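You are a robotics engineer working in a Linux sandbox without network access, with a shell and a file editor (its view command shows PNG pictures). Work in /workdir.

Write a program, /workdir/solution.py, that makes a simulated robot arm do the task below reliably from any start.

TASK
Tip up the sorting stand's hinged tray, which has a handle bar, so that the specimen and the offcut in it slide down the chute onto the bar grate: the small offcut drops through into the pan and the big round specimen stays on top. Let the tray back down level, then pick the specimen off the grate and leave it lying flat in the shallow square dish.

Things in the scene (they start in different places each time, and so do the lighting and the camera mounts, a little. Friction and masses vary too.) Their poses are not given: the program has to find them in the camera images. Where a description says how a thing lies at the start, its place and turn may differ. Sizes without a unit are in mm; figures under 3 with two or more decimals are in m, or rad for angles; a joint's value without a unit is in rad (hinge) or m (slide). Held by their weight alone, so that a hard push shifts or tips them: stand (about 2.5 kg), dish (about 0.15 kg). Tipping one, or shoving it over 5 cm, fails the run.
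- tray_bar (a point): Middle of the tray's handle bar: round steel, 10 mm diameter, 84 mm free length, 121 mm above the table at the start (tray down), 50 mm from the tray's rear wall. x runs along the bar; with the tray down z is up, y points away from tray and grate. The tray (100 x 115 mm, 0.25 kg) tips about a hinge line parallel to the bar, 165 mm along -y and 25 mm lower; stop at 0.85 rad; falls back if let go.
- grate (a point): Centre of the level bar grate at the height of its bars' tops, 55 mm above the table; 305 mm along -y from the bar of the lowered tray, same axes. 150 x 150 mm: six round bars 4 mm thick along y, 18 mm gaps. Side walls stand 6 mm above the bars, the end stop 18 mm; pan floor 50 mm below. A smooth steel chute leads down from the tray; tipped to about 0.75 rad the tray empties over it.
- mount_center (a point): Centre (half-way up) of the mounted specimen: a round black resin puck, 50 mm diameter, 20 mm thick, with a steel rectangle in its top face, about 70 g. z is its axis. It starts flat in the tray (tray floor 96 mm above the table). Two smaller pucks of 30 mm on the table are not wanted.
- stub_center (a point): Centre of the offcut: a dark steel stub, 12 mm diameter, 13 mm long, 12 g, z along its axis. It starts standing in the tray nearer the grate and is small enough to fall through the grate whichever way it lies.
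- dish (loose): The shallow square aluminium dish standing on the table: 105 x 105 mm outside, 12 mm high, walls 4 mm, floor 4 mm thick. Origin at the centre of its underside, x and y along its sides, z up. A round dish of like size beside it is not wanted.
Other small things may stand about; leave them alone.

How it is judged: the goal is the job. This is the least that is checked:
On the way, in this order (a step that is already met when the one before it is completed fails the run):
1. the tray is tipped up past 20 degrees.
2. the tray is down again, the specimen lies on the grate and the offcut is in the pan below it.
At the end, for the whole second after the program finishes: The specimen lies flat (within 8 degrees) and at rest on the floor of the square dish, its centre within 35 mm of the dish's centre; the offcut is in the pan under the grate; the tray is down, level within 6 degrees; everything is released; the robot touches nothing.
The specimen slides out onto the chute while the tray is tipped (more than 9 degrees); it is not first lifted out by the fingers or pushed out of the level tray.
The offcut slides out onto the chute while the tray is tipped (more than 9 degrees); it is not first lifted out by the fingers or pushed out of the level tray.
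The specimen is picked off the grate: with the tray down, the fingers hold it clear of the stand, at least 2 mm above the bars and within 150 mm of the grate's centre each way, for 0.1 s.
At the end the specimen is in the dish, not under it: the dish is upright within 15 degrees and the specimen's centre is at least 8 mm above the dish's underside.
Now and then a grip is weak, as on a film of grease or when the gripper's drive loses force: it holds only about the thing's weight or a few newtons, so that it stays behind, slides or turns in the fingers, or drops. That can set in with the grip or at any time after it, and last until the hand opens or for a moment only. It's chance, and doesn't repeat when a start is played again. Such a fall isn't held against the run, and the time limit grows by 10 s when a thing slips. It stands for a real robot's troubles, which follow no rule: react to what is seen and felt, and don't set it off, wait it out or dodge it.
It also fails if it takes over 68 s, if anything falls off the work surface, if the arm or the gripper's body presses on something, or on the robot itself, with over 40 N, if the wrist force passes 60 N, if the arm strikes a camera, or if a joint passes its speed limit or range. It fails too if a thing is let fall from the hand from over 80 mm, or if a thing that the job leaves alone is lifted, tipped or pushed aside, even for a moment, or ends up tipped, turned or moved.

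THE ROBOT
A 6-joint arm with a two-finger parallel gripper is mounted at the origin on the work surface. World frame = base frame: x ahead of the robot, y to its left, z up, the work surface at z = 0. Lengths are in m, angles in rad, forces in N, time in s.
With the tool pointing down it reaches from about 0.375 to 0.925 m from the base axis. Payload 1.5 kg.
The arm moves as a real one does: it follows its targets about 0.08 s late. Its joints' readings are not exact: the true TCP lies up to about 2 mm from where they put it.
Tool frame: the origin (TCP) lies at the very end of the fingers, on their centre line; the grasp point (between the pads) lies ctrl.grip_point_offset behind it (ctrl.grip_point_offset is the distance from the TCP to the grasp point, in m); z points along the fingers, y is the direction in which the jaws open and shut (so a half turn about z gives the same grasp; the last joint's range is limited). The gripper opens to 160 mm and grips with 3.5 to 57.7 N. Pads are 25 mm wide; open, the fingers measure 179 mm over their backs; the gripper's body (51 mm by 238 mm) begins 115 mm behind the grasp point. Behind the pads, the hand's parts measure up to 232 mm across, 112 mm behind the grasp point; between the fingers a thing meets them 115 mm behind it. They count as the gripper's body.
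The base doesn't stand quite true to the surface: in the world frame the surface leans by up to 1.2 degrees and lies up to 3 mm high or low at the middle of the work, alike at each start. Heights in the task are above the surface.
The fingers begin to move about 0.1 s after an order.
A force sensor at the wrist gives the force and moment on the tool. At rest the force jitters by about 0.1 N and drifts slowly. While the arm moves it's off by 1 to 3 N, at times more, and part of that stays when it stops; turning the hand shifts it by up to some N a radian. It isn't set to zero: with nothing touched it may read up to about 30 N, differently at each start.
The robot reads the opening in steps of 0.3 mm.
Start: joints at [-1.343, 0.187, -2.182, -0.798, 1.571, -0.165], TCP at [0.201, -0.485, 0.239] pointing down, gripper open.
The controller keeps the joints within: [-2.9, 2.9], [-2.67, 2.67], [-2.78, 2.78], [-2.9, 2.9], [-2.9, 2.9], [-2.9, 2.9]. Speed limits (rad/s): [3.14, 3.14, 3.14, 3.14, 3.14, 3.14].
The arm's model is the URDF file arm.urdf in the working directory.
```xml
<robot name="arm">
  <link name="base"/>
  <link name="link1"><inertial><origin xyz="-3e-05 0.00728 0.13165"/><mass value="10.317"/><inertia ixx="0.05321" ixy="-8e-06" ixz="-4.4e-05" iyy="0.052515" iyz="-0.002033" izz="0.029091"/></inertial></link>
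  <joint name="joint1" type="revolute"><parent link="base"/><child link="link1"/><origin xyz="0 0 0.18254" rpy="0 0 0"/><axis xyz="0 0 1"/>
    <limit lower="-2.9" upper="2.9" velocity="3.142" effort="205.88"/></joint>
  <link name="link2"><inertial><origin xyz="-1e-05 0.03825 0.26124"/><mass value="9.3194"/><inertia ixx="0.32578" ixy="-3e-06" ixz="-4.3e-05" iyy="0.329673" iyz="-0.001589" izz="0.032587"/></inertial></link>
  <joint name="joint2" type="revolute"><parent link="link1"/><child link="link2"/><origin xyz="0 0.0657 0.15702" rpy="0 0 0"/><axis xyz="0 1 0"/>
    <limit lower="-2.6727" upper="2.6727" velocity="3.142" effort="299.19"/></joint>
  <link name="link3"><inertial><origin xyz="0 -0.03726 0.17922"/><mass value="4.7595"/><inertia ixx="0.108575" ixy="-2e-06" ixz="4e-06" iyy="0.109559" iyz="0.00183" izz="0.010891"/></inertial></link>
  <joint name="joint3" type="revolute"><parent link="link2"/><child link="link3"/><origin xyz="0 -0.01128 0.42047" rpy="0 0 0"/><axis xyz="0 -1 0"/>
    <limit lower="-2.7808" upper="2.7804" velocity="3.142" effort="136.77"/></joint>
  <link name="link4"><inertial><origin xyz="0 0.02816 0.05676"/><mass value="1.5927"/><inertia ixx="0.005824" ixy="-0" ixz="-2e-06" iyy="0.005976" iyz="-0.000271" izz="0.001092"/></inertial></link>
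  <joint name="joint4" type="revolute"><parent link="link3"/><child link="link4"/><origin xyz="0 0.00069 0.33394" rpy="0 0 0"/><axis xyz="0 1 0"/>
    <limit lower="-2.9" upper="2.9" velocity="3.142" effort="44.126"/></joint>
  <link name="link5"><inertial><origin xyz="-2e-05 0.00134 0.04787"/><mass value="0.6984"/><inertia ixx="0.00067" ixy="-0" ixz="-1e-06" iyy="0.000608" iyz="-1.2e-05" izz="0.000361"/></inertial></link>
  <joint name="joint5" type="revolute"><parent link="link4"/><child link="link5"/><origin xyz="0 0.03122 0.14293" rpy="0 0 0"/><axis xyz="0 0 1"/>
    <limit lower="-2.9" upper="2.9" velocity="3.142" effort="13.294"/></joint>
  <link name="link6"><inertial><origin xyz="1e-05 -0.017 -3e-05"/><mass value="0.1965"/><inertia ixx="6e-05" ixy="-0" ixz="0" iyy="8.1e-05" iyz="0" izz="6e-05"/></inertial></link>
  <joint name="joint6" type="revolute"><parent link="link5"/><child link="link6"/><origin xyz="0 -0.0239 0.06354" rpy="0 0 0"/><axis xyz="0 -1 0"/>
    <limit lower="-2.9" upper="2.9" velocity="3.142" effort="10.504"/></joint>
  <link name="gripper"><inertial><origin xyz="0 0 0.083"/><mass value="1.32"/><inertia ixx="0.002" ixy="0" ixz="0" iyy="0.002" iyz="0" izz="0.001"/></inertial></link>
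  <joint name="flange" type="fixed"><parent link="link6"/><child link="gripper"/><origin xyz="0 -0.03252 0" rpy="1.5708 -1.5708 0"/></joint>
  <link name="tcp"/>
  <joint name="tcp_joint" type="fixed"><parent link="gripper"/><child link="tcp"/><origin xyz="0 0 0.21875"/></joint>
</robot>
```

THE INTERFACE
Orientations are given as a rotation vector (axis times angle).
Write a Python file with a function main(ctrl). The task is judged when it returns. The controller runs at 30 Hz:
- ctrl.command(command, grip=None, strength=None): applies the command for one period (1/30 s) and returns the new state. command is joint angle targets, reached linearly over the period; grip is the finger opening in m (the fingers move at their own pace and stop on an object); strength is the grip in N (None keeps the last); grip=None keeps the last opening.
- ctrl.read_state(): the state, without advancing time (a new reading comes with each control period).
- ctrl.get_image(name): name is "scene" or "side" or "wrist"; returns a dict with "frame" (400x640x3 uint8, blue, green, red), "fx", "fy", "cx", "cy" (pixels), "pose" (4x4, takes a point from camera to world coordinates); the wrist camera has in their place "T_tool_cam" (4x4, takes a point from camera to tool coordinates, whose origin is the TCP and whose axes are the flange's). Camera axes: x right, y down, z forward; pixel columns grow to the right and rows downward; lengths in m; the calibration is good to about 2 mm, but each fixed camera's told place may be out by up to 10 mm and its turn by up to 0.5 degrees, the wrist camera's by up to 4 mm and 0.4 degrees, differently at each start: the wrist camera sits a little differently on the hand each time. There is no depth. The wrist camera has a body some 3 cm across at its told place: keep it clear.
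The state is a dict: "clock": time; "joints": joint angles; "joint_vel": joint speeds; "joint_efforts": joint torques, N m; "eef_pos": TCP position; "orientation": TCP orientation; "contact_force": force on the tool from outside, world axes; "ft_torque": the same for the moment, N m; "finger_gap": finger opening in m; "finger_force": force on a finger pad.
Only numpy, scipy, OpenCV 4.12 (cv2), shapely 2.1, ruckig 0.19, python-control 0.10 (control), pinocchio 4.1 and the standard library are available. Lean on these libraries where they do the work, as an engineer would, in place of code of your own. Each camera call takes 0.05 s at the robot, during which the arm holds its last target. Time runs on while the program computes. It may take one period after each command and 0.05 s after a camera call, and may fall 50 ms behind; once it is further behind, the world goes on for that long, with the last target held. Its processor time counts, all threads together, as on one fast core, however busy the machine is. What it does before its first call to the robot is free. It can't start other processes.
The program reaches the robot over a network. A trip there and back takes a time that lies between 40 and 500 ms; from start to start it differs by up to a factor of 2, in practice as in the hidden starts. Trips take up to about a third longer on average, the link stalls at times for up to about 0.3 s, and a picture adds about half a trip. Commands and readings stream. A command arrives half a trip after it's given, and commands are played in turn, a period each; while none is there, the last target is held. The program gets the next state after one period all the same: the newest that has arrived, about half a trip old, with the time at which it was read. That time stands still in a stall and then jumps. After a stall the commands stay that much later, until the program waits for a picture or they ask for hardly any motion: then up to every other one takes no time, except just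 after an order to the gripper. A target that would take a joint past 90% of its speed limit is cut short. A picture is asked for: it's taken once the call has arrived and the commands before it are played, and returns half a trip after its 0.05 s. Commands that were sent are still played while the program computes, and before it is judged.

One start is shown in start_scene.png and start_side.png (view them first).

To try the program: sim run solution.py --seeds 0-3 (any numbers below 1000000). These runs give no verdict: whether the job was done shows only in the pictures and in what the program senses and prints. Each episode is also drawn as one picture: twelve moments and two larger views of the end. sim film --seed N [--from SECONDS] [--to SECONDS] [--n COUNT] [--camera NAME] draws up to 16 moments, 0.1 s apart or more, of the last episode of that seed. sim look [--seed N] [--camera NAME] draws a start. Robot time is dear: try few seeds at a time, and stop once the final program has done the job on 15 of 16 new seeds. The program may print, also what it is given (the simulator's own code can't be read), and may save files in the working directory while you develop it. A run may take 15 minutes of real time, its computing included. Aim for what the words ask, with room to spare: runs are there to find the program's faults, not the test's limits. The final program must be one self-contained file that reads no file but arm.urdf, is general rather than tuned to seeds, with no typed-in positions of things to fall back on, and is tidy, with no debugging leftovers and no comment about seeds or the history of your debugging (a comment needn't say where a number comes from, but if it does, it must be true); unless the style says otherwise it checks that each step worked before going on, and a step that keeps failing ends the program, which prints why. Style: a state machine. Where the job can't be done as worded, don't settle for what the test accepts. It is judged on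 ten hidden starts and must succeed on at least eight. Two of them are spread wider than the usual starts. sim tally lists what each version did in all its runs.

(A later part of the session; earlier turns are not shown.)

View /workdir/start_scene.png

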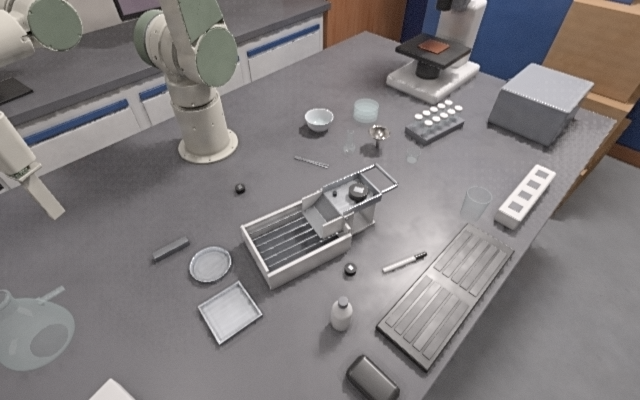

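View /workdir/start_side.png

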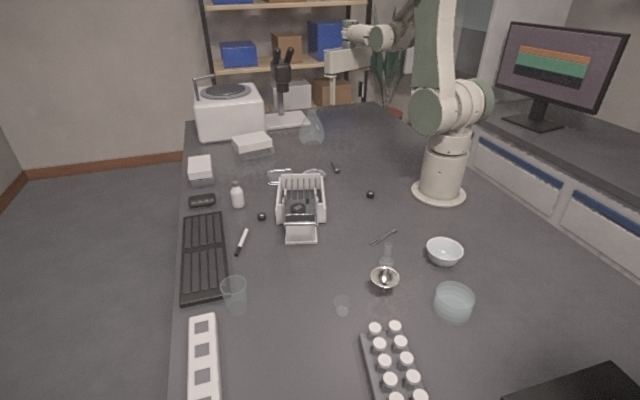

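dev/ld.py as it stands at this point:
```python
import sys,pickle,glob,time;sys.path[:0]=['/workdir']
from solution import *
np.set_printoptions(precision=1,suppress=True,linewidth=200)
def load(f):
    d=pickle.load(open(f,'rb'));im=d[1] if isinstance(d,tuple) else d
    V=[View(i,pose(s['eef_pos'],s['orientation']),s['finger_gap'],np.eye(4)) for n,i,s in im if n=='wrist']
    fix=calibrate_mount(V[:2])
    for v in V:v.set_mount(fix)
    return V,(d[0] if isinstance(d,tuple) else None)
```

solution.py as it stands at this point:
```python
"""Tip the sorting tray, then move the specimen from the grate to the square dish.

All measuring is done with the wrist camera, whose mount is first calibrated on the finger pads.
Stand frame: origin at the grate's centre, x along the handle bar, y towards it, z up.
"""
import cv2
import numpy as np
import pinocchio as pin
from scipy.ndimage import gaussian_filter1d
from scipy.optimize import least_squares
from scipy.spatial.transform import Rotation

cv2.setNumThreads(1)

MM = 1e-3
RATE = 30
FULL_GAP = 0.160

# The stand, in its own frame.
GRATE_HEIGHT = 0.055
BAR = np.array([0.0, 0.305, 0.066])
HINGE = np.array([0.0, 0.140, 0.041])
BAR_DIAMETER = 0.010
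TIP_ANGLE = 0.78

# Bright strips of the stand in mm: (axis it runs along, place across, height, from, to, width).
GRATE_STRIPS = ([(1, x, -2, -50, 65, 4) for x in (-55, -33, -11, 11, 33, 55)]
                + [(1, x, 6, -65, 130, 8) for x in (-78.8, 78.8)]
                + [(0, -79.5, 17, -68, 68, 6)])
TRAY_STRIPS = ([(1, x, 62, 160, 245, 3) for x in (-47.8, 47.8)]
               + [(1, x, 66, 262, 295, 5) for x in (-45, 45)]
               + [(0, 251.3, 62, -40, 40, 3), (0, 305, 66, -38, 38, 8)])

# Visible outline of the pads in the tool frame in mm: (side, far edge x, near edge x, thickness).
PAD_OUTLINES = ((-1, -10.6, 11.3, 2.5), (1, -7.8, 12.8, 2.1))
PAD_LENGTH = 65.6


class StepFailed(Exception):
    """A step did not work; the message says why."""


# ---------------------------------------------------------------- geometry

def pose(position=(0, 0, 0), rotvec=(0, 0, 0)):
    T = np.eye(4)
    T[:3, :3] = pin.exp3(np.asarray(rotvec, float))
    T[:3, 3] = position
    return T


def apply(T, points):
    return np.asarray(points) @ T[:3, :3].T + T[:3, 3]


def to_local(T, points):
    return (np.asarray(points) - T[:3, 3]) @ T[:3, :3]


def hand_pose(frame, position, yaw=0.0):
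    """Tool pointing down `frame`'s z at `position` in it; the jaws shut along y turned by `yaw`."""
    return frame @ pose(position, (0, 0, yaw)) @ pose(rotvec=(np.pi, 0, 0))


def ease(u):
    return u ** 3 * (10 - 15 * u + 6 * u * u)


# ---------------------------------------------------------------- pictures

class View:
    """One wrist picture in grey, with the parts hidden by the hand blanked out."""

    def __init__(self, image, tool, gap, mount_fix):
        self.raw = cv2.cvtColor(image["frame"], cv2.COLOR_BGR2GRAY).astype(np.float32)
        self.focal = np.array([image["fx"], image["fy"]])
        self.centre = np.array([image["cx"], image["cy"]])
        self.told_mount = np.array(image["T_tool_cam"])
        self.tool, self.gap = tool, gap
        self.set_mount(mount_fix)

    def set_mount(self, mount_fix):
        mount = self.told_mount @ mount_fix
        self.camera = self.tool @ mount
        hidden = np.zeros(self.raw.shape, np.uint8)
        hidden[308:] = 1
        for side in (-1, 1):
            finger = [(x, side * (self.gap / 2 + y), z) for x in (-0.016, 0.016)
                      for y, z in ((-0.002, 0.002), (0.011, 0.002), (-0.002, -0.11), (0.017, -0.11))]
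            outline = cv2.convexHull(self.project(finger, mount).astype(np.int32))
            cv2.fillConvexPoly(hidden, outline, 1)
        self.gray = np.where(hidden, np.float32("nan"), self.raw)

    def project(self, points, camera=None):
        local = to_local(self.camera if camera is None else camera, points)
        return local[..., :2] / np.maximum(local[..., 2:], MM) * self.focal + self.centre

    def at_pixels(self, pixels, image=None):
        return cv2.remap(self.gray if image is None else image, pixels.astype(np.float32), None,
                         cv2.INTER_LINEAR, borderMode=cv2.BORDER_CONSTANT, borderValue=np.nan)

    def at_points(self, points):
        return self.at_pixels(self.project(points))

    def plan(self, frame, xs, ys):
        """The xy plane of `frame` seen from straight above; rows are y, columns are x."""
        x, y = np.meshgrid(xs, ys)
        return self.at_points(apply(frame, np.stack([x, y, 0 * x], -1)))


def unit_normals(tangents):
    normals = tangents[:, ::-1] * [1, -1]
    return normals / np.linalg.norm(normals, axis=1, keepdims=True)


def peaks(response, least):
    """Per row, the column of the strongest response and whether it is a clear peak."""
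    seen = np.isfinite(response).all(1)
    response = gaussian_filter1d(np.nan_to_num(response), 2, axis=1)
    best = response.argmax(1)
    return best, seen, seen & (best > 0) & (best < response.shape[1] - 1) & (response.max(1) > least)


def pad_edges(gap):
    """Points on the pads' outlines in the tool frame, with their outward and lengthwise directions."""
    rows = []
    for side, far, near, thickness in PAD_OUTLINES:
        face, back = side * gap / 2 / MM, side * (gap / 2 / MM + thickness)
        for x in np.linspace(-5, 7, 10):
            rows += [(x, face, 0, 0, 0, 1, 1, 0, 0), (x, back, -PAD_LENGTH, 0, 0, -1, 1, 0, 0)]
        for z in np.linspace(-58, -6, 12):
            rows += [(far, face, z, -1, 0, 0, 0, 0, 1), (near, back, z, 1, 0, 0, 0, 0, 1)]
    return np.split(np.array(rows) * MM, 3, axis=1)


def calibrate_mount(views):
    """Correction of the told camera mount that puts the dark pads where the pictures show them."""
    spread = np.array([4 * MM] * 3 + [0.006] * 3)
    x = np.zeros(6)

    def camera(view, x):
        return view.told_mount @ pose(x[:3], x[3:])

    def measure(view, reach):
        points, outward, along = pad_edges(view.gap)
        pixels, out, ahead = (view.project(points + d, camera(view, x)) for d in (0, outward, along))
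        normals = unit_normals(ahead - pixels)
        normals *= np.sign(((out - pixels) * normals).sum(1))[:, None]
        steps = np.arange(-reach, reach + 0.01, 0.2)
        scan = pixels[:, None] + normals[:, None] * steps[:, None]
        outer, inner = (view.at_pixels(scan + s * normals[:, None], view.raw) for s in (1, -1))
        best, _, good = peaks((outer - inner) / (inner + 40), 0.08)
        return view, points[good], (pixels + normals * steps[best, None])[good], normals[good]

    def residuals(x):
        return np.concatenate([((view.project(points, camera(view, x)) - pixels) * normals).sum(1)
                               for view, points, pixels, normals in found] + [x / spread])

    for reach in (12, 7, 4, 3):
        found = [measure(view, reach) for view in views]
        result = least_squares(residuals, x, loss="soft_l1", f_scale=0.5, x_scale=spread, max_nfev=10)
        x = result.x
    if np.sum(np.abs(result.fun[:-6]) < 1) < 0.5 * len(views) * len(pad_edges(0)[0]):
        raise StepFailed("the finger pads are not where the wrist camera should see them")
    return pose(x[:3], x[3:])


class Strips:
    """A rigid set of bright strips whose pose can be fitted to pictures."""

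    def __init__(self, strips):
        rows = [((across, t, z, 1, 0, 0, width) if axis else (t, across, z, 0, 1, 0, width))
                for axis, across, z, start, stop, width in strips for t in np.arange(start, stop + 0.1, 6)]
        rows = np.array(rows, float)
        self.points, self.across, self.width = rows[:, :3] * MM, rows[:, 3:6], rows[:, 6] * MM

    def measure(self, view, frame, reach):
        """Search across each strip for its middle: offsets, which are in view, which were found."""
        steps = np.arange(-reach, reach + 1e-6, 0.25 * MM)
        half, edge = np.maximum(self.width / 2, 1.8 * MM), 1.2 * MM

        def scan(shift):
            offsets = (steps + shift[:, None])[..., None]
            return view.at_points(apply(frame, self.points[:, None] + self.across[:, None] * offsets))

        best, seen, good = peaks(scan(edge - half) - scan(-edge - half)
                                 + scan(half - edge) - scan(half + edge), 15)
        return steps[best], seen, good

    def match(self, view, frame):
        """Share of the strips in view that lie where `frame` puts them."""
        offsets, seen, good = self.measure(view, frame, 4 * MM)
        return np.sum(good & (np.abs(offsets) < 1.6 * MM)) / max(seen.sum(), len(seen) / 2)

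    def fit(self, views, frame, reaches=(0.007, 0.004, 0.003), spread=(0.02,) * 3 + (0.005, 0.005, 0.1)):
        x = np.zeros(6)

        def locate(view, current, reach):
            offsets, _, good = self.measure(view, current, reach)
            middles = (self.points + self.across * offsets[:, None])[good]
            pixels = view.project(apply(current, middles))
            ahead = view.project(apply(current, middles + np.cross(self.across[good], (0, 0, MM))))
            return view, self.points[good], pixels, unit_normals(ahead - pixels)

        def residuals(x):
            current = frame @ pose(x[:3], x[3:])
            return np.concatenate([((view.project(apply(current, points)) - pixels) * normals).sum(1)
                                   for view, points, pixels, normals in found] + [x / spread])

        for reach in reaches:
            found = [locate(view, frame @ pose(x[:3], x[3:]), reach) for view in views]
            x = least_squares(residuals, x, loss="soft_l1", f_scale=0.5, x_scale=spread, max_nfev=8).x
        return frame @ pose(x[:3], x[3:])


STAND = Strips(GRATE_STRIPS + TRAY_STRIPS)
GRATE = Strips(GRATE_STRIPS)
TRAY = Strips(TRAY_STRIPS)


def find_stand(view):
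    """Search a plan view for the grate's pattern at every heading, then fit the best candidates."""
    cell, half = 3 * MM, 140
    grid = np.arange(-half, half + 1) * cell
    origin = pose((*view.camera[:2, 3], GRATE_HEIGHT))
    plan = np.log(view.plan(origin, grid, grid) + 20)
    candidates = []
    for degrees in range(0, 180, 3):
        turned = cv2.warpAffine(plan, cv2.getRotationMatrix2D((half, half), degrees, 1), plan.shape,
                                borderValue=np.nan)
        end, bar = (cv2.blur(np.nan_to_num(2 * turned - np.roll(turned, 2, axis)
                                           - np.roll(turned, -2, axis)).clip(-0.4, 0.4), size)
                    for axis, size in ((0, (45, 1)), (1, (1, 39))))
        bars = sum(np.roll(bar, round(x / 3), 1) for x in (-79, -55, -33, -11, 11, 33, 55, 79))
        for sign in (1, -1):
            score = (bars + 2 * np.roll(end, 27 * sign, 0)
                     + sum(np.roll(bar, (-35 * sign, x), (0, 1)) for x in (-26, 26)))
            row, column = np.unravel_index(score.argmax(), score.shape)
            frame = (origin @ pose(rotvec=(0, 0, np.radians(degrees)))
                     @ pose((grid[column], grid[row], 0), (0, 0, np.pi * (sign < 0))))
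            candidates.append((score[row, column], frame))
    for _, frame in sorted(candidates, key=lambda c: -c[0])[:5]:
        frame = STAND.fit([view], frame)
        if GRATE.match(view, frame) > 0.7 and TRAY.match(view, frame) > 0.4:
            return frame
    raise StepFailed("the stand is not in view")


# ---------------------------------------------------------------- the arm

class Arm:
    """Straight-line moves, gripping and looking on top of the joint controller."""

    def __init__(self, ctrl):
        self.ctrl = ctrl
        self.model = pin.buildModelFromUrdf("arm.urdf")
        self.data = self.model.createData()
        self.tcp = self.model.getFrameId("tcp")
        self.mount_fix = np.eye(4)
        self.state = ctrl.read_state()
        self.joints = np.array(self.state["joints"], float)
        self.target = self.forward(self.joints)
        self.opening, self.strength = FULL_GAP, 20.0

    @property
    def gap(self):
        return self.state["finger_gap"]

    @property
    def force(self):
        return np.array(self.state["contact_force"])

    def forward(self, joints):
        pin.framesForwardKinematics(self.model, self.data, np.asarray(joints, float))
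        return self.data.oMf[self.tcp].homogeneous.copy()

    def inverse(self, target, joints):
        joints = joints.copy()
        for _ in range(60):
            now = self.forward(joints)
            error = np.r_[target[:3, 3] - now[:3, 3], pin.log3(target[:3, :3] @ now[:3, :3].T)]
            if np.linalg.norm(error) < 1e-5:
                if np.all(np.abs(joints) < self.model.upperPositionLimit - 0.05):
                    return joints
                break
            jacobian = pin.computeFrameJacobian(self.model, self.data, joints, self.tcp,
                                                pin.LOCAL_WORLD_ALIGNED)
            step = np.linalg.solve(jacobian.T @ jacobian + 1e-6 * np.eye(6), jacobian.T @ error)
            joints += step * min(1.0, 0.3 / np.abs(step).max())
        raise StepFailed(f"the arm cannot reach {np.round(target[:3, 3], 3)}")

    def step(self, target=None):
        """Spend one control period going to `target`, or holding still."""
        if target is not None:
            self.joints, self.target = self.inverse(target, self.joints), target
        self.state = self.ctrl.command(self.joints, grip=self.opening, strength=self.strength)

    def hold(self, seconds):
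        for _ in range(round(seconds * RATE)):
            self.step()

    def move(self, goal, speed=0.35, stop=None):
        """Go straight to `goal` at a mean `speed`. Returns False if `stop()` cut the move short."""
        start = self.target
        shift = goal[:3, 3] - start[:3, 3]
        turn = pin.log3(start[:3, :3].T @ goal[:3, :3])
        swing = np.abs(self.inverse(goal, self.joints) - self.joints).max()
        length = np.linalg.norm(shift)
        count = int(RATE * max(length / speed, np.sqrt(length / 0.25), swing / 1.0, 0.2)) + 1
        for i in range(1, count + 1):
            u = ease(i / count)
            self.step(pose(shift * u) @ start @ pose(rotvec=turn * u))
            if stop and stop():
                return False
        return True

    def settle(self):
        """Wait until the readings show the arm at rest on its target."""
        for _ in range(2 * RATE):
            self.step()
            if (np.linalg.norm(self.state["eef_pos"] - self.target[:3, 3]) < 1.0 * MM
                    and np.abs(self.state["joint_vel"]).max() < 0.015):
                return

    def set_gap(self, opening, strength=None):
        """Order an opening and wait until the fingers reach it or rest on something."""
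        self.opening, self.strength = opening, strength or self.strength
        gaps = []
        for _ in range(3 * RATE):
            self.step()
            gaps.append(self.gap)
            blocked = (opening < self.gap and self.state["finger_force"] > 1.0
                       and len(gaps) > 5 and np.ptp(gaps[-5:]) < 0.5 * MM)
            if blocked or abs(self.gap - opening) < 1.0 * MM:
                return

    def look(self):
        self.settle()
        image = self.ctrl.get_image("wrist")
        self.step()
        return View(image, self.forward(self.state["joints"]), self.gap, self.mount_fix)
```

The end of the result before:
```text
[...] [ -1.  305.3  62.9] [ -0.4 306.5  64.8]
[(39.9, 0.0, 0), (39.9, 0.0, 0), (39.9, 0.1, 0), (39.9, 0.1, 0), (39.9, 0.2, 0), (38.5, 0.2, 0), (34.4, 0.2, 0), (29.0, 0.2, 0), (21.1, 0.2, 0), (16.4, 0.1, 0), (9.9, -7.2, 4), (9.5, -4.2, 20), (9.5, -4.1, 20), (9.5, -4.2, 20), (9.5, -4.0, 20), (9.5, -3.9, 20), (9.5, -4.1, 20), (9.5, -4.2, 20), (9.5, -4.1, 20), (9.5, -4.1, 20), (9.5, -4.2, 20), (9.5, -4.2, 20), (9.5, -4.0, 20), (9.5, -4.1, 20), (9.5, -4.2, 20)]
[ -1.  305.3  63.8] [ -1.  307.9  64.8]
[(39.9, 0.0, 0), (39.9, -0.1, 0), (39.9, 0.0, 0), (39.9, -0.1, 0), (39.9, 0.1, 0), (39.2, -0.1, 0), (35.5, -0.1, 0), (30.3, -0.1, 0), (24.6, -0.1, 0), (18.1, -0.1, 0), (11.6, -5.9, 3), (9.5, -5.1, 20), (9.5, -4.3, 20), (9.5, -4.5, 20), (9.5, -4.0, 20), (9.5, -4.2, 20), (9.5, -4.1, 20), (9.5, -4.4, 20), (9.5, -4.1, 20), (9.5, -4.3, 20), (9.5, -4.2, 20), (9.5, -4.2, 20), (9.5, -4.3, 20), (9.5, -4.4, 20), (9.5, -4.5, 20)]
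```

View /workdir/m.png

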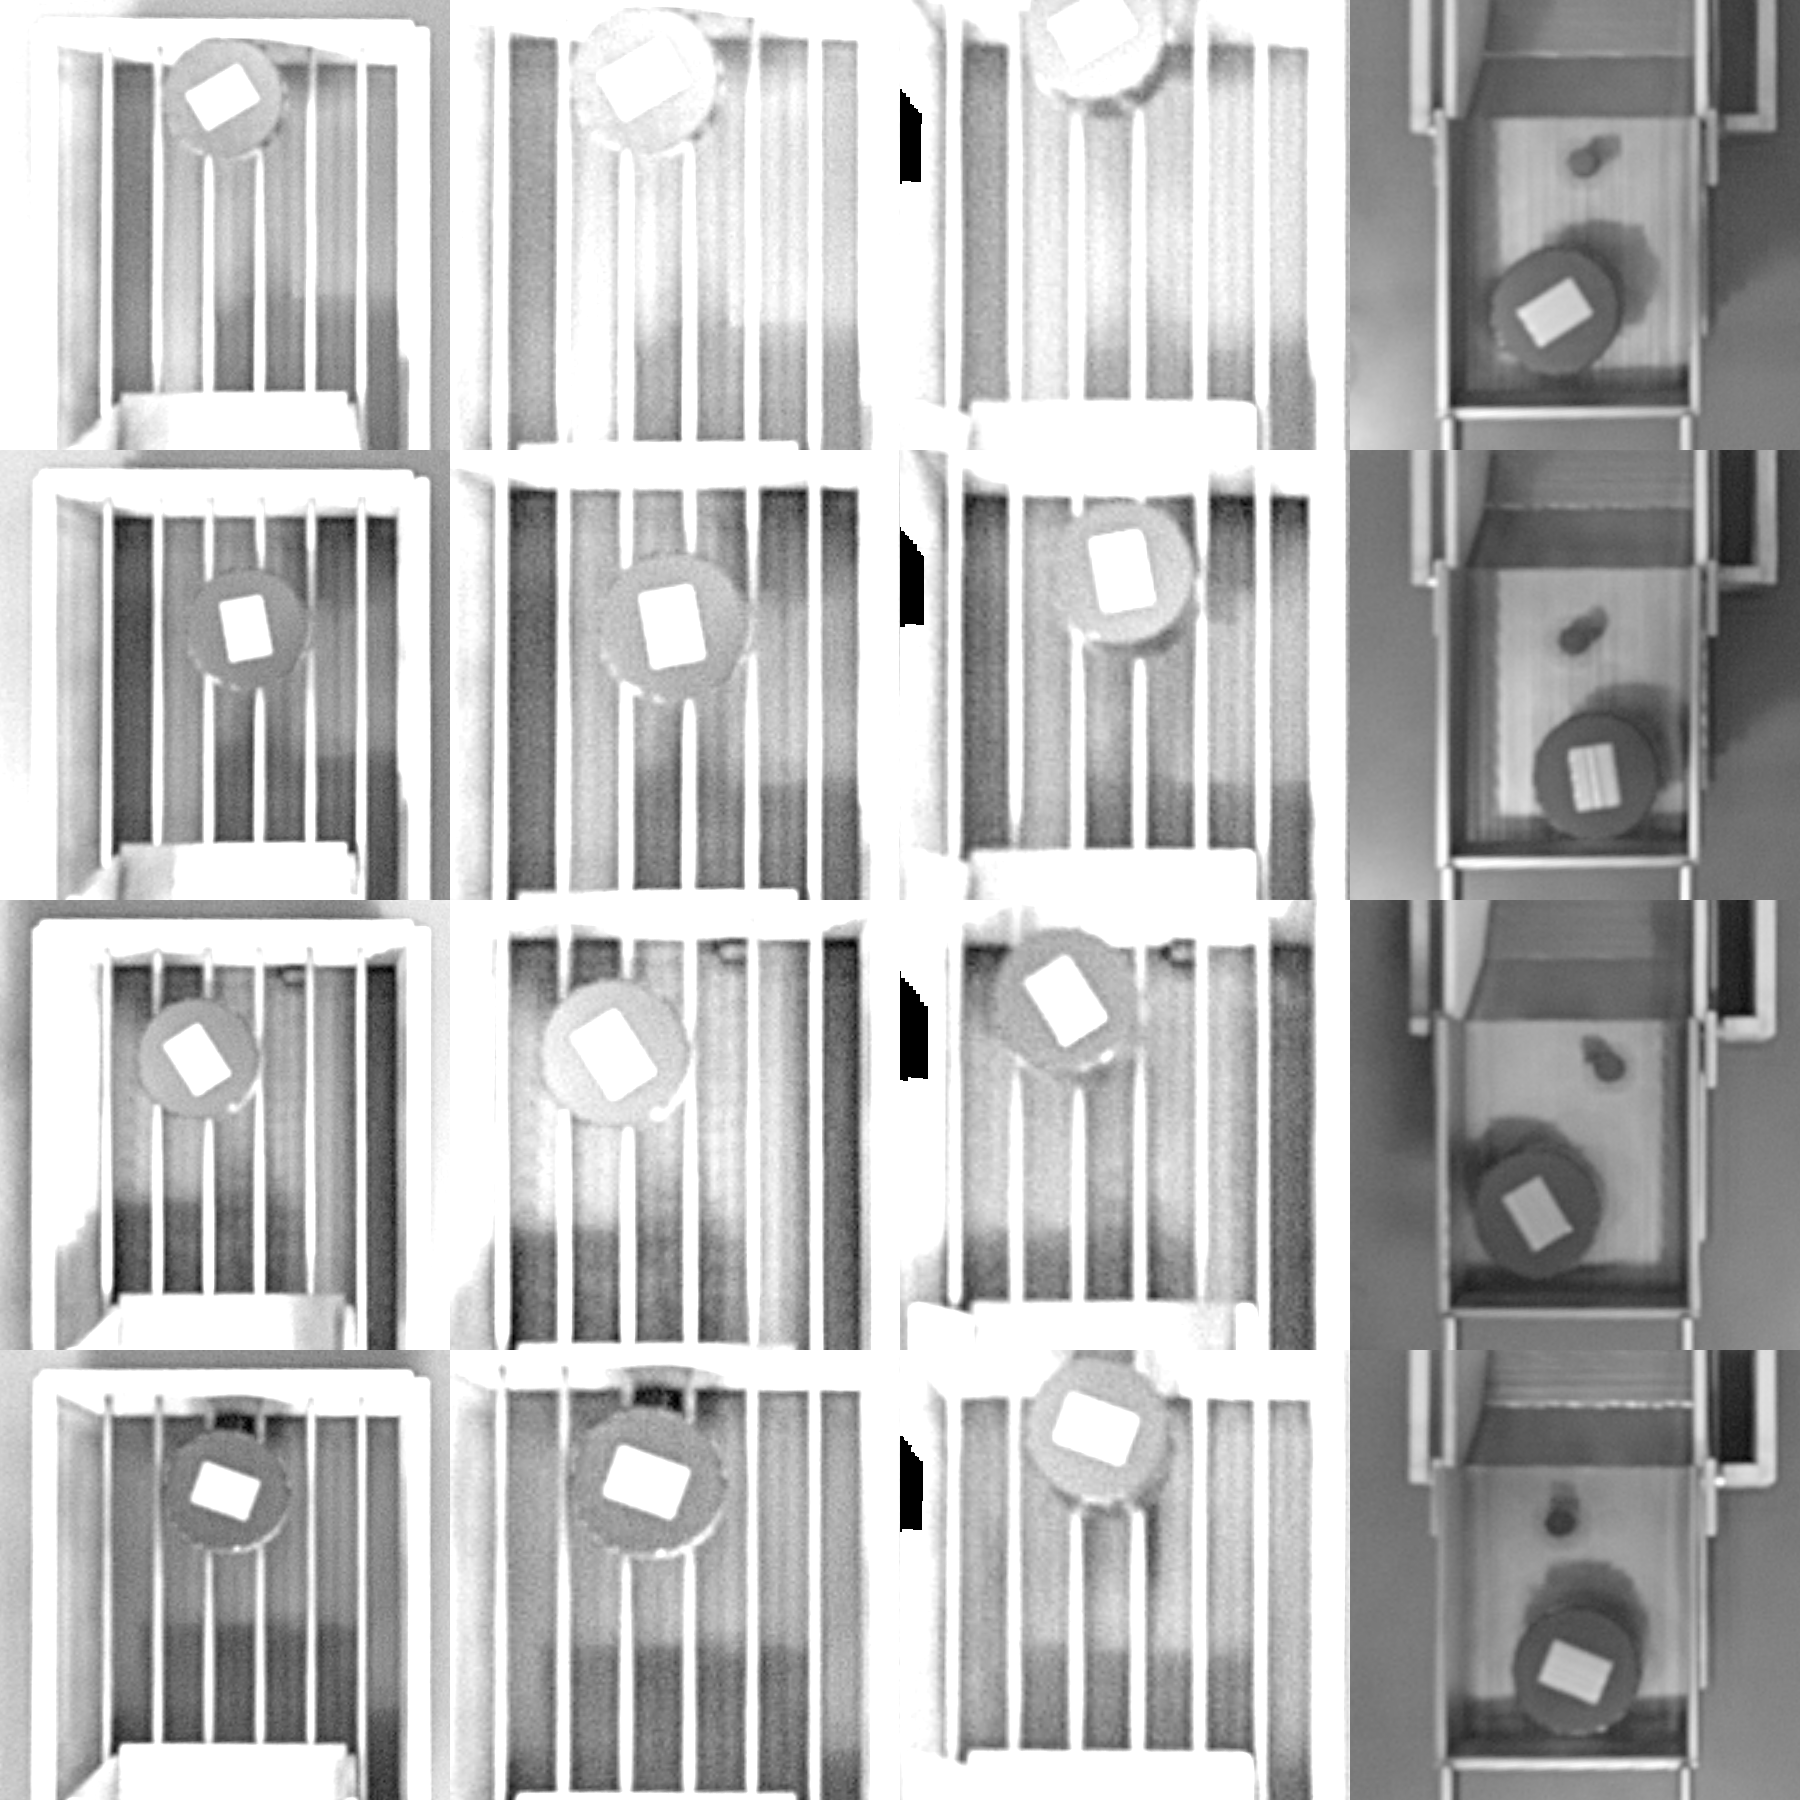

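```bash
cd /workdir; python - <<'E'
s=open('solution.py').read()
s=s.replace('''import cv2
''','''from collections import Counter
from enum import Enum, auto

import cv2
''',1).replace("from scipy.spatial.transform import Rotation\n","")
s=s.replace("(0, -79.5, 17, -68, 68, 6)","(0, -78, 17, -68, 68, 6)")
s=s.replace("[(0, 251.3, 62, -40, 40, 3), (0, 305, 66, -38, 38, 8)])","[(0, 252.8, 62, -40, 40, 3)])")
s=s.replace('''BAR_DIAMETER = 0.010
TIP_ANGLE = 0.78
''','''BAR_DIAMETER = 0.010
TRAY_FLOOR = 0.041
CHUTE_FOOT = 0.004

# Solid parts of the stand in mm: (x from, x to, y from, y to, top).
STAND_BLOCKS = MM * np.array([
    (-83, 83, -82, 146, 0),                             # grate
    (-83, -75, -82, 146, 6), (75, 83, -82, 146, 6),     # side walls
    (-76, 76, -82, -75, 18),                            # end stop
    (-48, 48, 75, 100, 6),                              # foot of the chute
    (-53, -46, 78, 146, 52), (46, 53, 78, 146, 52),     # chute walls
    (-60, 60, 100, 312, 72)])                           # chute, tray and handle

SPECIMEN_DIAMETER, SPECIMEN_HEIGHT = 0.050, 0.020
STEEL_SIDES = np.array([0.017, 0.025])
DISH_FLOOR, DISH_RIM, DISH_INNER_HALF = 0.004, 0.012, 0.0485
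''')
s=s.replace('''
# Visible outline''','''DISH_STRIPS = [(axis, across, 12, -45, 45, 4) for axis in (0, 1) for across in (-50.5, 50.5)]

# Visible outline''')
s=s.replace('''PAD_LENGTH = 65.6
''','''PAD_LENGTH = 65.6

# How the job is done.
SURVEY_POSITION = (0.47, 0.0, 0.40)     # high above the middle of the arm's reach
TIP_ANGLES = (0.78, 0.81)               # first try, later tries
TIP_SECONDS, LOWER_SECONDS = 3.0, 2.4
BAR_OPENING, BAR_STRENGTH = 0.040, 14.0
SPECIMEN_OPENING, SPECIMEN_STRENGTH = 0.066, 16.0
RELEASE_OPENING = 0.060
HOVER = 0.065                           # fingertips above the grate before going down to a grip
TOUCH_FORCE = 4.0
MAX_TRIES = 4
''')
s=s.replace('''def ease(u):''','''def stand_height(points):
    """Height of whatever part of the stand, or else the table, lies at each of `points`."""
    x, y = points[..., 0, None], points[..., 1, None]
    x0, x1, y0, y1, top = STAND_BLOCKS.T
    return np.where((x >= x0) & (x <= x1) & (y >= y0) & (y <= y1), top, -GRATE_HEIGHT).max(-1)


def ease(u):''')
s=s.replace('''TRAY = Strips(TRAY_STRIPS)
''','''TRAY = Strips(TRAY_STRIPS)
DISH = Strips(DISH_STRIPS)


def turned_plans(view, origin, cell, half, angles):
    """Log-brightness plan views about `origin` at several headings, each with its frame."""
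    grid = np.arange(-half, half + 1) * cell
    plan = np.log(view.plan(origin, grid, grid) + 20)
    for degrees in angles:
        turn = cv2.getRotationMatrix2D((half, half), degrees, 1)
        yield (cv2.warpAffine(plan, turn, plan.shape, borderValue=np.nan),
               origin @ pose(rotvec=(0, 0, np.radians(degrees))))


def best_places(score, cell, count=1, spacing=0.025):
    """The highest well separated maxima of a centred square score map: (score, [x, y, 0])."""
    score = np.nan_to_num(score, nan=-1e3).astype(np.float32)
    for _ in range(count):
        _, value, _, pixel = cv2.minMaxLoc(score)
        yield value, np.r_[(np.array(pixel) - (len(score) - 1) / 2) * cell, 0]
        cv2.circle(score, pixel, int(spacing / cell), -1e3, -1)
''')
i=s.index("    cell, half = 3 * MM, 140");j=s.index("    for _, frame in sorted(candidates")
s=s[:i]+'''    cell = 3 * MM
    candidates = []
    origin = pose((*view.camera[:2, 3], GRATE_HEIGHT))
    for plan, frame in turned_plans(view, origin, cell, 140, range(0, 180, 3)):
        end, bar = (cv2.blur(np.nan_to_num(2 * plan - np.roll(plan, 2, axis)
                                           - np.roll(plan, -2, axis)).clip(-0.4, 0.4), size)
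                    for axis, size in ((0, (45, 1)), (1, (1, 39))))
        bars = sum(np.roll(bar, round(x / 3), 1) for x in (-79, -55, -33, -11, 11, 33, 55, 79))
        for sign in (1, -1):
            score = (bars + 2 * np.roll(end, 26 * sign, 0)
                     + sum(np.roll(bar, (-35 * sign, x), (0, 1)) for x in (-26, 26)))
            value, place = next(best_places(score, cell))
            candidates.append((value, frame @ pose(place, (0, 0, np.pi * (sign < 0)))))
'''+s[j:]
s=s.replace('''    raise StepFailed("the stand is not in view")
''','''    raise StepFailed("the stand is not in view")


def fit_dish(view, dish):
    """Refine the dish's place and turn on the table; None if its rim is not there."""
    dish = DISH.fit([view], dish, spread=(0.02, 0.02, 1e-5, 1e-5, 1e-5, 0.1))
    return dish if DISH.match(view, dish) > 0.6 else None


def find_dishes(view, stand):
    """Likely poses of the square dish, best first: bright squares of its size clear of the stand."""
    cell, side = 2.5 * MM, 21
    candidates = []
    origin = stand @ pose((*to_local(stand, view.camera[:3, 3])[:2], DISH_RIM - GRATE_HEIGHT))
    for plan, frame in turned_plans(view, origin, cell, 220, range(0, 90, 5)):
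        half_sides = []
        for axis, size in ((0, (17, 1)), (1, (1, 17))):
            rise = np.nan_to_num(np.roll(plan, -1, axis) - np.roll(plan, 1, axis))
            for sign in (1, -1):
                edge = cv2.blur(cv2.dilate((sign * rise).clip(0, 0.25), np.ones((2, 2))), size)
                half_sides += [np.roll(edge, (sign * side, along), (axis, 1 - axis)) for along in (-11, 11)]
        for value, place in best_places(np.min(half_sides, 0) + np.mean(half_sides, 0), cell, 3):
            if stand_height(to_local(stand, apply(frame, place))) < 0:
                candidates.append((value, frame @ pose(place - (0, 0, DISH_RIM))))
    distinct = []
    for _, frame in sorted(candidates, key=lambda c: -c[0]):
        if all(np.linalg.norm((frame - other)[:3, 3]) > 0.05 for other in distinct):
            distinct.append(frame)
    return distinct[:2]


def ring_statistics(image, cell, inner, outer):
    """Mean and standard deviation of `image` over a ring about every pixel; NaN where not in view."""
    reach = np.arange(-int(outer / cell), int(outer / cell) + 1) * cell
    radius = np.hypot(*np.meshgrid(reach, reach))
    kernel = ((radius >= inner) & (radius <= outer)).astype(np.float32)
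    known = np.nan_to_num(image)
    seen, total, squares = (cv2.filter2D(layer, -1, kernel / kernel.sum(), borderType=cv2.BORDER_CONSTANT)
                            for layer in (np.isfinite(image).astype(np.float32), known, known ** 2))
    seen[seen < 0.9] = np.nan
    return total / seen, np.sqrt(np.maximum(squares / seen - (total / seen) ** 2, 0))


def steel_centre(view, frame):
    """Middle of the specimen's steel rectangle near `frame`'s origin, or None."""
    cell = 0.5 * MM
    grid = np.arange(-44, 45) * cell
    patch = np.nan_to_num(view.plan(frame, grid, grid))
    level = (np.median(patch[36:53, 36:53]) + np.percentile(patch, 30)) / 2
    contours, _ = cv2.findContours((patch > level).astype(np.uint8), cv2.RETR_EXTERNAL, cv2.CHAIN_APPROX_NONE)
    for contour in contours:
        centre, sides, _ = cv2.minAreaRect(contour)
        if (cv2.pointPolygonTest(contour, (44, 44), False) > 0
                and np.all(np.abs(np.sort(sides) * cell - STEEL_SIDES) < 4 * MM)
                and cv2.contourArea(contour) > 0.75 * np.prod(sides)):
            return apply(frame, np.r_[grid[0] + np.array(centre) * cell, 0])
    return None


def outline_centre(view, frame):
    """Middle of a sharp circle of the specimen's size near `frame`'s origin, or None."""
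    angles = np.linspace(0, 2 * np.pi, 60, endpoint=False)
    rays = np.c_[np.cos(angles), np.sin(angles), 0 * angles]
    radii = np.arange(19 * MM, 31 * MM, 0.25 * MM)
    outer, inner = (view.at_points(apply(frame, rays[:, None] * (radii + d)[:, None])) for d in (MM, -MM))
    best, _, good = peaks(np.abs(outer - inner), 8)
    edge = (rays * radii[best, None])[good, :2]
    if len(edge) < 0.5 * len(rays):
        return None
    fit = least_squares(lambda c: (np.linalg.norm(edge - c * MM, axis=1) - SPECIMEN_DIAMETER / 2) / MM,
                        np.zeros(2), loss="cauchy", f_scale=0.7)
    return apply(frame, np.r_[fit.x * MM, 0]) if np.sum(np.abs(fit.fun) < 1.2) > 0.5 * len(rays) else None


def find_specimen(view, support, reach, accept=lambda point: True):
    """World centre of the underside of the specimen lying flat on `support`'s xy plane, or None."""
    cell = 1.5 * MM
    top = support @ pose((0, 0, SPECIMEN_HEIGHT))
    half = int((reach + 0.03) / cell)
    grid = np.arange(-half, half + 1) * cell
    plan = np.log(view.plan(top, grid, grid) + 20)
    (core, _), (resin, resin_spread), (face, face_spread), (around, around_spread) = (
        ring_statistics(plan, cell, inner * MM, outer * MM) for inner, outer in ((0, 7), (17, 22), (0, 22), (26, 29)))
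    too_bright = np.where(resin > np.log(135), np.nan, 0)
    steel_up = core - resin - 2 * resin_spread + too_bright
    steel_down = np.hypot(around - face, around_spread) - 4 * face_spread + too_bright
    for score, least, centre_of in ((steel_up, 0.1, steel_centre), (steel_down, 0.0, outline_centre)):
        for value, place in best_places(score, cell, 6):
            centre = centre_of(view, top @ pose(place)) if value > least else None
            if centre is not None and accept(centre):
                return centre - SPECIMEN_HEIGHT * top[:3, 2]
    return None


def offcut_contrast(view, stand):
    """How dark the darkest offcut-sized spot in the tray or on the chute's foot is (log ratio)."""
    def disc(size):
        return cv2.getStructuringElement(cv2.MORPH_ELLIPSE, (size, size))

    contrast = 0.0
    for height, y_from, y_to in ((TRAY_FLOOR, 143, 246), (CHUTE_FOOT, 76, 110)):
        plan = view.plan(stand @ pose((0, 0, height + 0.004)), np.arange(-42, 43) * MM, np.arange(y_from, y_to) * MM)
        plan = cv2.GaussianBlur(np.log(np.nan_to_num(plan, nan=np.nanmedian(plan)) + 20), (0, 0), 1.0)
        spots = cv2.morphologyEx(cv2.morphologyEx(plan, cv2.MORPH_BLACKHAT, disc(25)), cv2.MORPH_OPEN, disc(9))
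        contrast = max(contrast, spots[5:-5, 5:-5].max())
    return contrast


def plan_grasp(view, stand, specimen):
    """Turn of the hand and fingertip height (stand frame) that keep the fingers clear of things."""
    on_table = specimen[2] < -GRATE_HEIGHT / 2
    lowest = specimen[2] + (0.007 if on_table else 0.005)
    grid = np.arange(-70, 71) * MM
    plan = np.nan_to_num(view.plan(stand @ pose(specimen + (0, 0, DISH_RIM)), grid, grid))
    rims = on_table & (cv2.morphologyEx(plan, cv2.MORPH_TOPHAT, np.ones((13, 13))) > 25)

    def tip_height(yaw, margin):
        x, y = np.meshgrid(np.linspace(-1, 1, 21) * (0.0125 + margin),
                           np.linspace(SPECIMEN_DIAMETER / 2 + 2 * MM, SPECIMEN_OPENING / 2 + 0.010 + margin, 15))
        swept = apply(pose(rotvec=(0, 0, yaw)), np.stack([np.r_[x, x], np.r_[y, -y], 0 * np.r_[x, x]], -1))
        cells = np.round((swept - grid[0]) / MM).astype(int)
        rim = DISH_RIM - GRATE_HEIGHT if rims[cells[..., 1], cells[..., 0]].mean() > 0.02 else -np.inf
        return max(lowest, stand_height(specimen + swept).max() + 3 * MM, rim + 2 * MM)

    yaw = min(np.radians(np.arange(-90, 91, 10)),
              key=lambda yaw: tip_height(yaw, 3 * MM) + 0.1 * tip_height(yaw, 8 * MM) + 1e-4 * abs(yaw))
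    height = tip_height(yaw, 3 * MM)
    if height > specimen[2] + SPECIMEN_HEIGHT - 5 * MM:
        raise StepFailed("there is no room for the fingers beside the specimen")
    return yaw, height
''')
s=s.replace('''    def move(self, goal, speed=0.35, stop=None):
        """Go straight to `goal` at a mean `speed`. Returns False if `stop()` cut the move short."""''','''    def move(self, goal, speed=0.35):
        """Go smoothly and straight to `goal`, at a mean `speed` at most."""''')
s=s.replace('''            if stop and stop():
                return False
        return True
''','''
    def feel_down(self, *legs, give_up=lambda: False):
        """Advance along the fingers by each (distance, speed) in turn; True if it ended on a touch."""
        self.settle()
        unloaded = self.force
        for distance, speed in legs:
            count = max(1, round(distance / speed * RATE))
            for _ in range(count):
                self.step(self.target @ pose((0, 0, distance / count)))
                if (unloaded - self.force) @ self.target[:3, 2] > TOUCH_FORCE:
                    overshoot = -to_local(self.target, self.state["eef_pos"])[2]
                    self.move(self.target @ pose((0, 0, -overshoot)))
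                    return True
                if give_up():
                    return False
        return False

    def rise(self, distance, speed=0.35):
        self.move(self.target @ pose((0, 0, -distance)), speed)

    def holds(self, width):
        return abs(self.gap - width) < 4 * MM
''')
s+='''

# ---------------------------------------------------------------- the job

class State(Enum):
    SURVEY = auto()
    MEASURE_DISH = auto()
    INSPECT_STAND = auto()
    GRIP_BAR = auto()
    TIP_TRAY = auto()
    LOWER_TRAY = auto()
    RELEASE_BAR = auto()
    SEARCH_SPECIMEN = auto()
    LOCATE_SPECIMEN = auto()
    GRIP_SPECIMEN = auto()
    CARRY = auto()
    SET_DOWN = auto()
    DONE = auto()


class Job:
    """One method per state; each checks its result and returns the next state."""

    def __init__(self, ctrl):
        self.arm = Arm(ctrl)
        self.bar_depth = ctrl.grip_point_offset + 4 * MM
        self.failures = Counter()
        self.stand = self.dish = self.view = None
        self.dish_candidates = []
        self.facing = 0.0       # hand's turn in the stand frame that has the camera away from the base
        self.yaw = 0.0          # hand's present turn in the stand frame
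        self.tips = 0
        self.tray_angle = self.bar_give = 0.0
        self.unloaded = None    # wrist force before the bar was gripped
        self.specimen = None    # centre of its underside in the stand frame
        self.tip_clearance = 0.0
        self.picked = False

    def run(self):
        state = State.SURVEY
        while state is not State.DONE:
            self.say(state.name)
            try:
                state = getattr(self, state.name.lower())()
            except StepFailed as failure:
                self.say(f"giving up in {state.name}: {failure}")
                self.arm.settle()
                return
        self.say("done: the specimen lies in the square dish")

    def say(self, text):
        print(f"{self.arm.state['clock']:5.1f} s  {text}")

    def retry(self, reason, state):
        self.failures[reason] += 1
        if self.failures[reason] >= MAX_TRIES:
            raise StepFailed(f"{reason}, {MAX_TRIES} times")
        self.say(f"{reason}: trying again")
        return state

    def go(self, position, yaw=None, speed=0.35):
        self.yaw = self.yaw if yaw is None else yaw
        self.arm.move(hand_pose(self.stand, position, self.yaw), speed)

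    def look_at(self, point, height, yaw=None):
        """Picture from `height` over the grate, with `point` (stand frame) clear of the open fingers."""
        yaw = self.yaw if yaw is None else yaw
        self.arm.opening = FULL_GAP
        self.go((point[0] - 0.04 * np.cos(yaw), point[1] - 0.04 * np.sin(yaw), height), yaw)
        self.view = self.arm.look()
        return self.view

    def rise_to(self, height):
        self.go((*to_local(self.stand, self.arm.target[:3, 3])[:2], height))

    def reach_down(self, position, yaw, hover):
        """Bring the open fingers down around something. False if they land on it instead."""
        slow = 0.020
        self.go((*position[:2], hover), yaw)
        if hover > position[2] + slow + MM:
            self.go(position + (0, 0, slow))
        self.arm.set_gap(self.arm.opening)
        if self.arm.feel_down((min(slow, hover - position[2]), 0.03)):
            self.rise_to(hover)
            return False
        self.arm.settle()
        return True

    def spot_specimen(self, near, reach):
        """Look for the specimen on the grate or beside the stand in the last picture."""
        for level, on_stand in ((0.0, True), (DISH_FLOOR / 2 - GRATE_HEIGHT, False)):
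            found = find_specimen(self.view, self.stand @ pose((*near[:2], level)), reach,
                                  lambda p: (stand_height(to_local(self.stand, p)) >= 0) == on_stand)
            if found is not None:
                return to_local(self.stand, found)
        return None

    def swing_tray(self, angle, seconds):
        """Lead the bar along its arc, yielding to the pull towards or away from the hinge."""
        arm, start = self.arm, self.tray_angle
        radial = (BAR - HINGE) / np.linalg.norm(BAR - HINGE)
        count = round(seconds * RATE)
        for i in range(1, count + 1):
            self.tray_angle = start + (angle - start) * ease(i / count)
            tray = pose(HINGE, (self.tray_angle, 0, 0))
            pull = (arm.force - self.unloaded) @ (self.stand @ tray)[:3, :3] @ radial
            excess = np.clip(pull - np.clip(pull, -1.5, 1.5), -4, 4)
            self.bar_give = np.clip(self.bar_give + excess * 1.5 * MM / RATE, -0.012, 0.012)
            bar = apply(tray, BAR - HINGE + self.bar_give * radial)
            arm.step(hand_pose(self.stand, bar - (0, 0, self.bar_depth), self.yaw))
            if not arm.holds(BAR_DIAMETER):
                return False
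            if np.linalg.norm(arm.force - self.unloaded) > 25:
                break
        return True

    def survey(self):
        arm = self.arm
        first = arm.look()
        arm.move(hand_pose(np.eye(4), SURVEY_POSITION))
        view = arm.look()
        arm.mount_fix = calibrate_mount([first, view])
        view.set_mount(arm.mount_fix)
        self.stand = find_stand(view)
        self.facing = 0.0 if self.stand[:2, 0] @ self.stand[:2, 3] > 0 else np.pi
        self.dish_candidates = find_dishes(view, self.stand)
        return State.MEASURE_DISH

    def measure_dish(self):
        for guess in self.dish_candidates:
            view = self.look_at(to_local(self.stand, guess[:3, 3]), 0.17, self.facing)
            self.dish = fit_dish(view, guess)
            if self.dish is not None:
                return State.INSPECT_STAND
        return self.retry("the square dish was not found", State.SURVEY)

    def inspect_stand(self):
        view = self.look_at(HINGE, 0.15, self.facing)
        self.stand = STAND.fit([view], self.stand)
        if GRATE.match(view, self.stand) < 0.6:
            self.stand = find_stand(view)
        if TRAY.match(view, self.stand) < 0.4:
            return self.retry("the tray is not seen down", State.INSPECT_STAND)
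        if self.tips == 0:
            return State.GRIP_BAR
        self.specimen = self.spot_specimen((0, 0), 0.07)
        if self.specimen is None or self.specimen[1] > 0.065:
            return self.retry("the specimen is not on the grate", State.GRIP_BAR)
        if offcut_contrast(view, self.stand) > 0.2:
            return self.retry("the offcut is still in the tray or on the chute", State.GRIP_BAR)
        return State.LOCATE_SPECIMEN

    def grip_bar(self):
        arm = self.arm
        arm.opening = BAR_OPENING
        if not self.reach_down(BAR - (0, 0, self.bar_depth), self.facing, BAR[2] + 0.03):
            return self.retry("the fingers landed on the handle", State.INSPECT_STAND)
        self.unloaded, self.tray_angle, self.bar_give = arm.force, 0.0, 0.0
        arm.set_gap(0.0, BAR_STRENGTH)
        if not arm.holds(BAR_DIAMETER):
            return self.retry("the bar is not between the fingers", State.RELEASE_BAR)
        return State.TIP_TRAY

    def tip_tray(self):
        held = self.swing_tray(TIP_ANGLES[self.tips > 0], TIP_SECONDS) and self.swing_tray(self.tray_angle, 0.8)
        self.tips += self.tray_angle > 0.4
        return State.LOWER_TRAY if held else self.retry("the bar slipped out", State.RELEASE_BAR)

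    def lower_tray(self):
        if not self.swing_tray(0.0, LOWER_SECONDS):
            self.say("the bar slipped out on the way down")
        return State.RELEASE_BAR

    def release_bar(self):
        self.arm.settle()
        self.arm.set_gap(BAR_OPENING)
        if not self.arm.holds(BAR_OPENING):
            return self.retry("the fingers did not open", State.RELEASE_BAR)
        self.arm.rise(0.05)
        return State.INSPECT_STAND

    def search_specimen(self):
        self.look_at(self.specimen, 0.30, self.facing)
        found = self.spot_specimen(self.specimen, 0.30)
        if found is None:
            return self.retry("the specimen is not seen lying flat anywhere", State.SEARCH_SPECIMEN)
        self.specimen = found
        return State.LOCATE_SPECIMEN

    def locate_specimen(self):
        view = self.look_at(self.specimen, 0.10)
        stand = GRATE.fit([view], self.stand, spread=(0.02,) * 3 + (1e-4, 1e-4, 0.1))
        if self.specimen[2] > -GRATE_HEIGHT / 2 and GRATE.match(view, stand) > 0.6:
            self.stand = stand
        found = self.spot_specimen(self.specimen, 0.09)
        if found is None:
            return self.retry("the specimen is not where it was expected", State.SEARCH_SPECIMEN)
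        self.specimen = found
        if self.picked:
            dish = fit_dish(view, self.dish)
            self.dish = self.dish if dish is None else dish
            offset = to_local(self.dish, apply(self.stand, found))[:2]
            self.say(f"the specimen is {np.linalg.norm(offset) / MM:.0f} mm from the dish's centre")
            if np.abs(offset).max() < DISH_INNER_HALF - SPECIMEN_DIAMETER / 2 + MM and np.linalg.norm(offset) < 0.030:
                return State.DONE
            return self.retry("the specimen is not in the dish", State.GRIP_SPECIMEN)
        return State.GRIP_SPECIMEN

    def grip_specimen(self):
        arm = self.arm
        yaw, height = plan_grasp(self.view, self.stand, self.specimen)
        self.tip_clearance = height - self.specimen[2]
        arm.opening = SPECIMEN_OPENING
        if not self.reach_down(np.r_[self.specimen[:2], height], self.facing + yaw, HOVER):
            return self.retry("the fingers landed on something", State.LOCATE_SPECIMEN)
        arm.set_gap(0.0, SPECIMEN_STRENGTH)
        if not arm.holds(SPECIMEN_DIAMETER):
            return self.let_go("the specimen is not between the fingers")
        return State.CARRY

    def carry(self):
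        arm = self.arm
        dish = to_local(self.stand, self.dish[:3, 3])
        path = np.linspace(self.specimen, dish, 60)
        below = max(stand_height(path + (x, y, 0)).max() for x in (-0.045, 0, 0.045) for y in (-0.045, 0, 0.045))
        height = max(below, 0.025 - GRATE_HEIGHT) + SPECIMEN_HEIGHT + 2 * MM
        self.go((*self.specimen[:2], height), speed=0.06)
        arm.settle()
        if not arm.holds(SPECIMEN_DIAMETER):
            return self.let_go("the specimen stayed behind")
        self.picked = True
        start = self.specimen
        self.go((*dish[:2], height), speed=0.2)
        if not arm.holds(SPECIMEN_DIAMETER):
            self.specimen = (start + dish) / 2
            return self.let_go("the specimen dropped on the way", State.SEARCH_SPECIMEN)
        self.specimen = dish + (0, 0, DISH_FLOOR)
        return State.SET_DOWN

    def set_down(self):
        arm = self.arm
        self.go(self.specimen + (0, 0, self.tip_clearance + 0.022), speed=0.15)
        touched = arm.feel_down((0.018, 0.025), (0.008, 0.008), give_up=lambda: not arm.holds(SPECIMEN_DIAMETER))
        if not touched:
            self.say("the dish's floor was not felt")
        arm.settle()
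        arm.set_gap(RELEASE_OPENING)
        self.rise_to(HOVER)
        return State.LOCATE_SPECIMEN

    def let_go(self, reason, state=State.LOCATE_SPECIMEN):
        self.arm.set_gap(SPECIMEN_OPENING)
        self.rise_to(max(HOVER, to_local(self.stand, self.arm.target[:3, 3])[2]))
        return self.retry(reason, state)


def main(ctrl):
    Job(ctrl).run()
'''
open('solution.py','w').write(s)
E
cat > dev/t7.py <<'E'
from ld import *
for f in sorted(glob.glob('data/r_*'))+sorted(glob.glob('data/p3*')):
    V,log=load(f);sv=V[1] if log else V[0];t=time.process_time();S=find_stand(sv);t1=time.process_time();D=find_dishes(sv,S);t2=time.process_time()
    print(f,round(t1-t,2),round(t2-t1,2),[(d[:3,3]*1e3,fit_dish(sv,d) is not None) for d in D])
    vs=[V[5],V[4]] if log else [V[1]]
    for v in vs:
        d=DISH.fit([v],D[0],spread=(0.02, 0.02, 1e-5, 1e-5, 1e-5, 0.1));d2=DISH.fit([v],d);print('   dish',d[:3,3]*1e3,round(DISH.match(v,d),2),d2[:3,3]*1e3)
    S=STAND.fit([V[2]],S);print('   stand',S[:3,3]*1e3,S[:2,2]*57.3,'offcut',offcut_contrast(V[2],S))
    if log:
        S=STAND.fit([V[4]],S);print('   after',offcut_contrast(V[4],S))
        for v in V[4:]:
            p=to_local(S,find_specimen(v,S,.07));print('   spec',p*1e3,outline_centre(v,S@pose(p+(.002,.001,.02))) is not None and to_local(S,outline_centre(v,S@pose(p+(.002,.001,.02))))*1e3,np.array(plan_grasp(v,S,p))*[57.3,1e3])
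E
python dev/t7.py
```

```text
data/r_17394_8369.pkl 0.39 0.31 [(array([ 584.2, -371.8,   -5.3]), True)]
   dish [ 585.3 -372.3   -5.3] 0.66 [ 585.3 -372.3   -5.3]
   dish [ 584.2 -371.8   -5.3] 0.0 [ 584.2 -371.8   -5.3]
   stand [572.2  89.4  48.7] [-0.  -0.2] offcut 0.41170073
   after 0.5098214
   spec [ -1.5 -49.7  -0. ] False [-90.   5.]
   spec [ -1.5 -50.6  -0. ] [ -3.1 -50.6  20. ] [-90.   5.]
data/r_17394_8370.pkl 0.41 0.33 [(array([ 457.6, -207.3,   -4.3]), True)]
   dish [ 455.  -209.3   -4.3] 1.0 [ 454.1 -210.7   -7.1]
   dish [ 455.9 -207.6   -4.3] 1.0 [ 454.6 -210.    -7.6]
   stand [544.3 -11.5  48.6] [-0.1 -0. ] offcut 0.57730246
   after 0.45725584
   spec [  7.9 -17.1  -0. ] False [0. 5.]
   spec [  7.6 -18.1   0. ] False [0. 5.]
data/r_17394_8375.pkl 0.42 0.28 [(array([ 528. , -215.3,   -3.6]), True)]
   dish [ 525.6 -216.2   -3.6] 1.0 [ 524.8 -220.4   -9.6]
   dish [ 526.2 -213.8   -3.6] 0.98 [ 525.3 -220.3  -10.8]
   stand [532.8  30.1  48.4] [ 0.3 -0.2] offcut 0.53883123
   after 0.5096054
   spec [-11.3 -24.1   0. ] [-11.4 -24.2  20. ] [-50.   5.]
   spec [-11.7 -25.5  -0. ] False [-50.   5.]
data/r_17394_8376.pkl 0.36 0.26 [(array([ 623.9, -312.4,   -4.9]), True)]
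   dish [ 620.  -316.7   -4.9] 0.94 [ 620.5 -320.4  -10.6]
   dish [ 621.  -314.2   -4.9] 0.88 [ 621.  -314.2   -4.9]
   stand [493.9 -39.6  49.7] [0.  0.1] offcut 0.56307745
   after 0.324296
   spec [ -0.1 -32.3  -0. ] False [-70.   5.]
   spec [ -0.1 -33.8   0. ] False [-70.   5.]
data/p3_4736.pkl 0.38 0.21 [(array([ 514.2, -311.3,   -5.4]), True)]
   dish [ 512.6 -314.6   -5.4] 1.0 [ 512.5 -314.7   -6. ]
   stand [520.5 -72.3  48.5] [ 0.1 -0.3] offcut 0.50298834
data/p3_4738.pkl 0.3 0.22 [(array([ 585. , -377.4,   -5.4]), True)]
   dish [ 585.8 -378.1   -5.4] 1.0 [ 585.8 -378.5   -6.8]
   stand [572.9  88.8  49.8] [-0.2 -0. ] offcut 0.55936146
data/p3_4740.pkl 0.39 0.27 [(array([ 539.2, -192.4,   -5. ]), True)]
   dish [ 538.9 -195.9   -5. ] 1.0 [ 538.9 -195.8   -5. ]
   stand [494.4  -7.3  49. ] [ 0.1 -0.2] offcut 0.6010995
```

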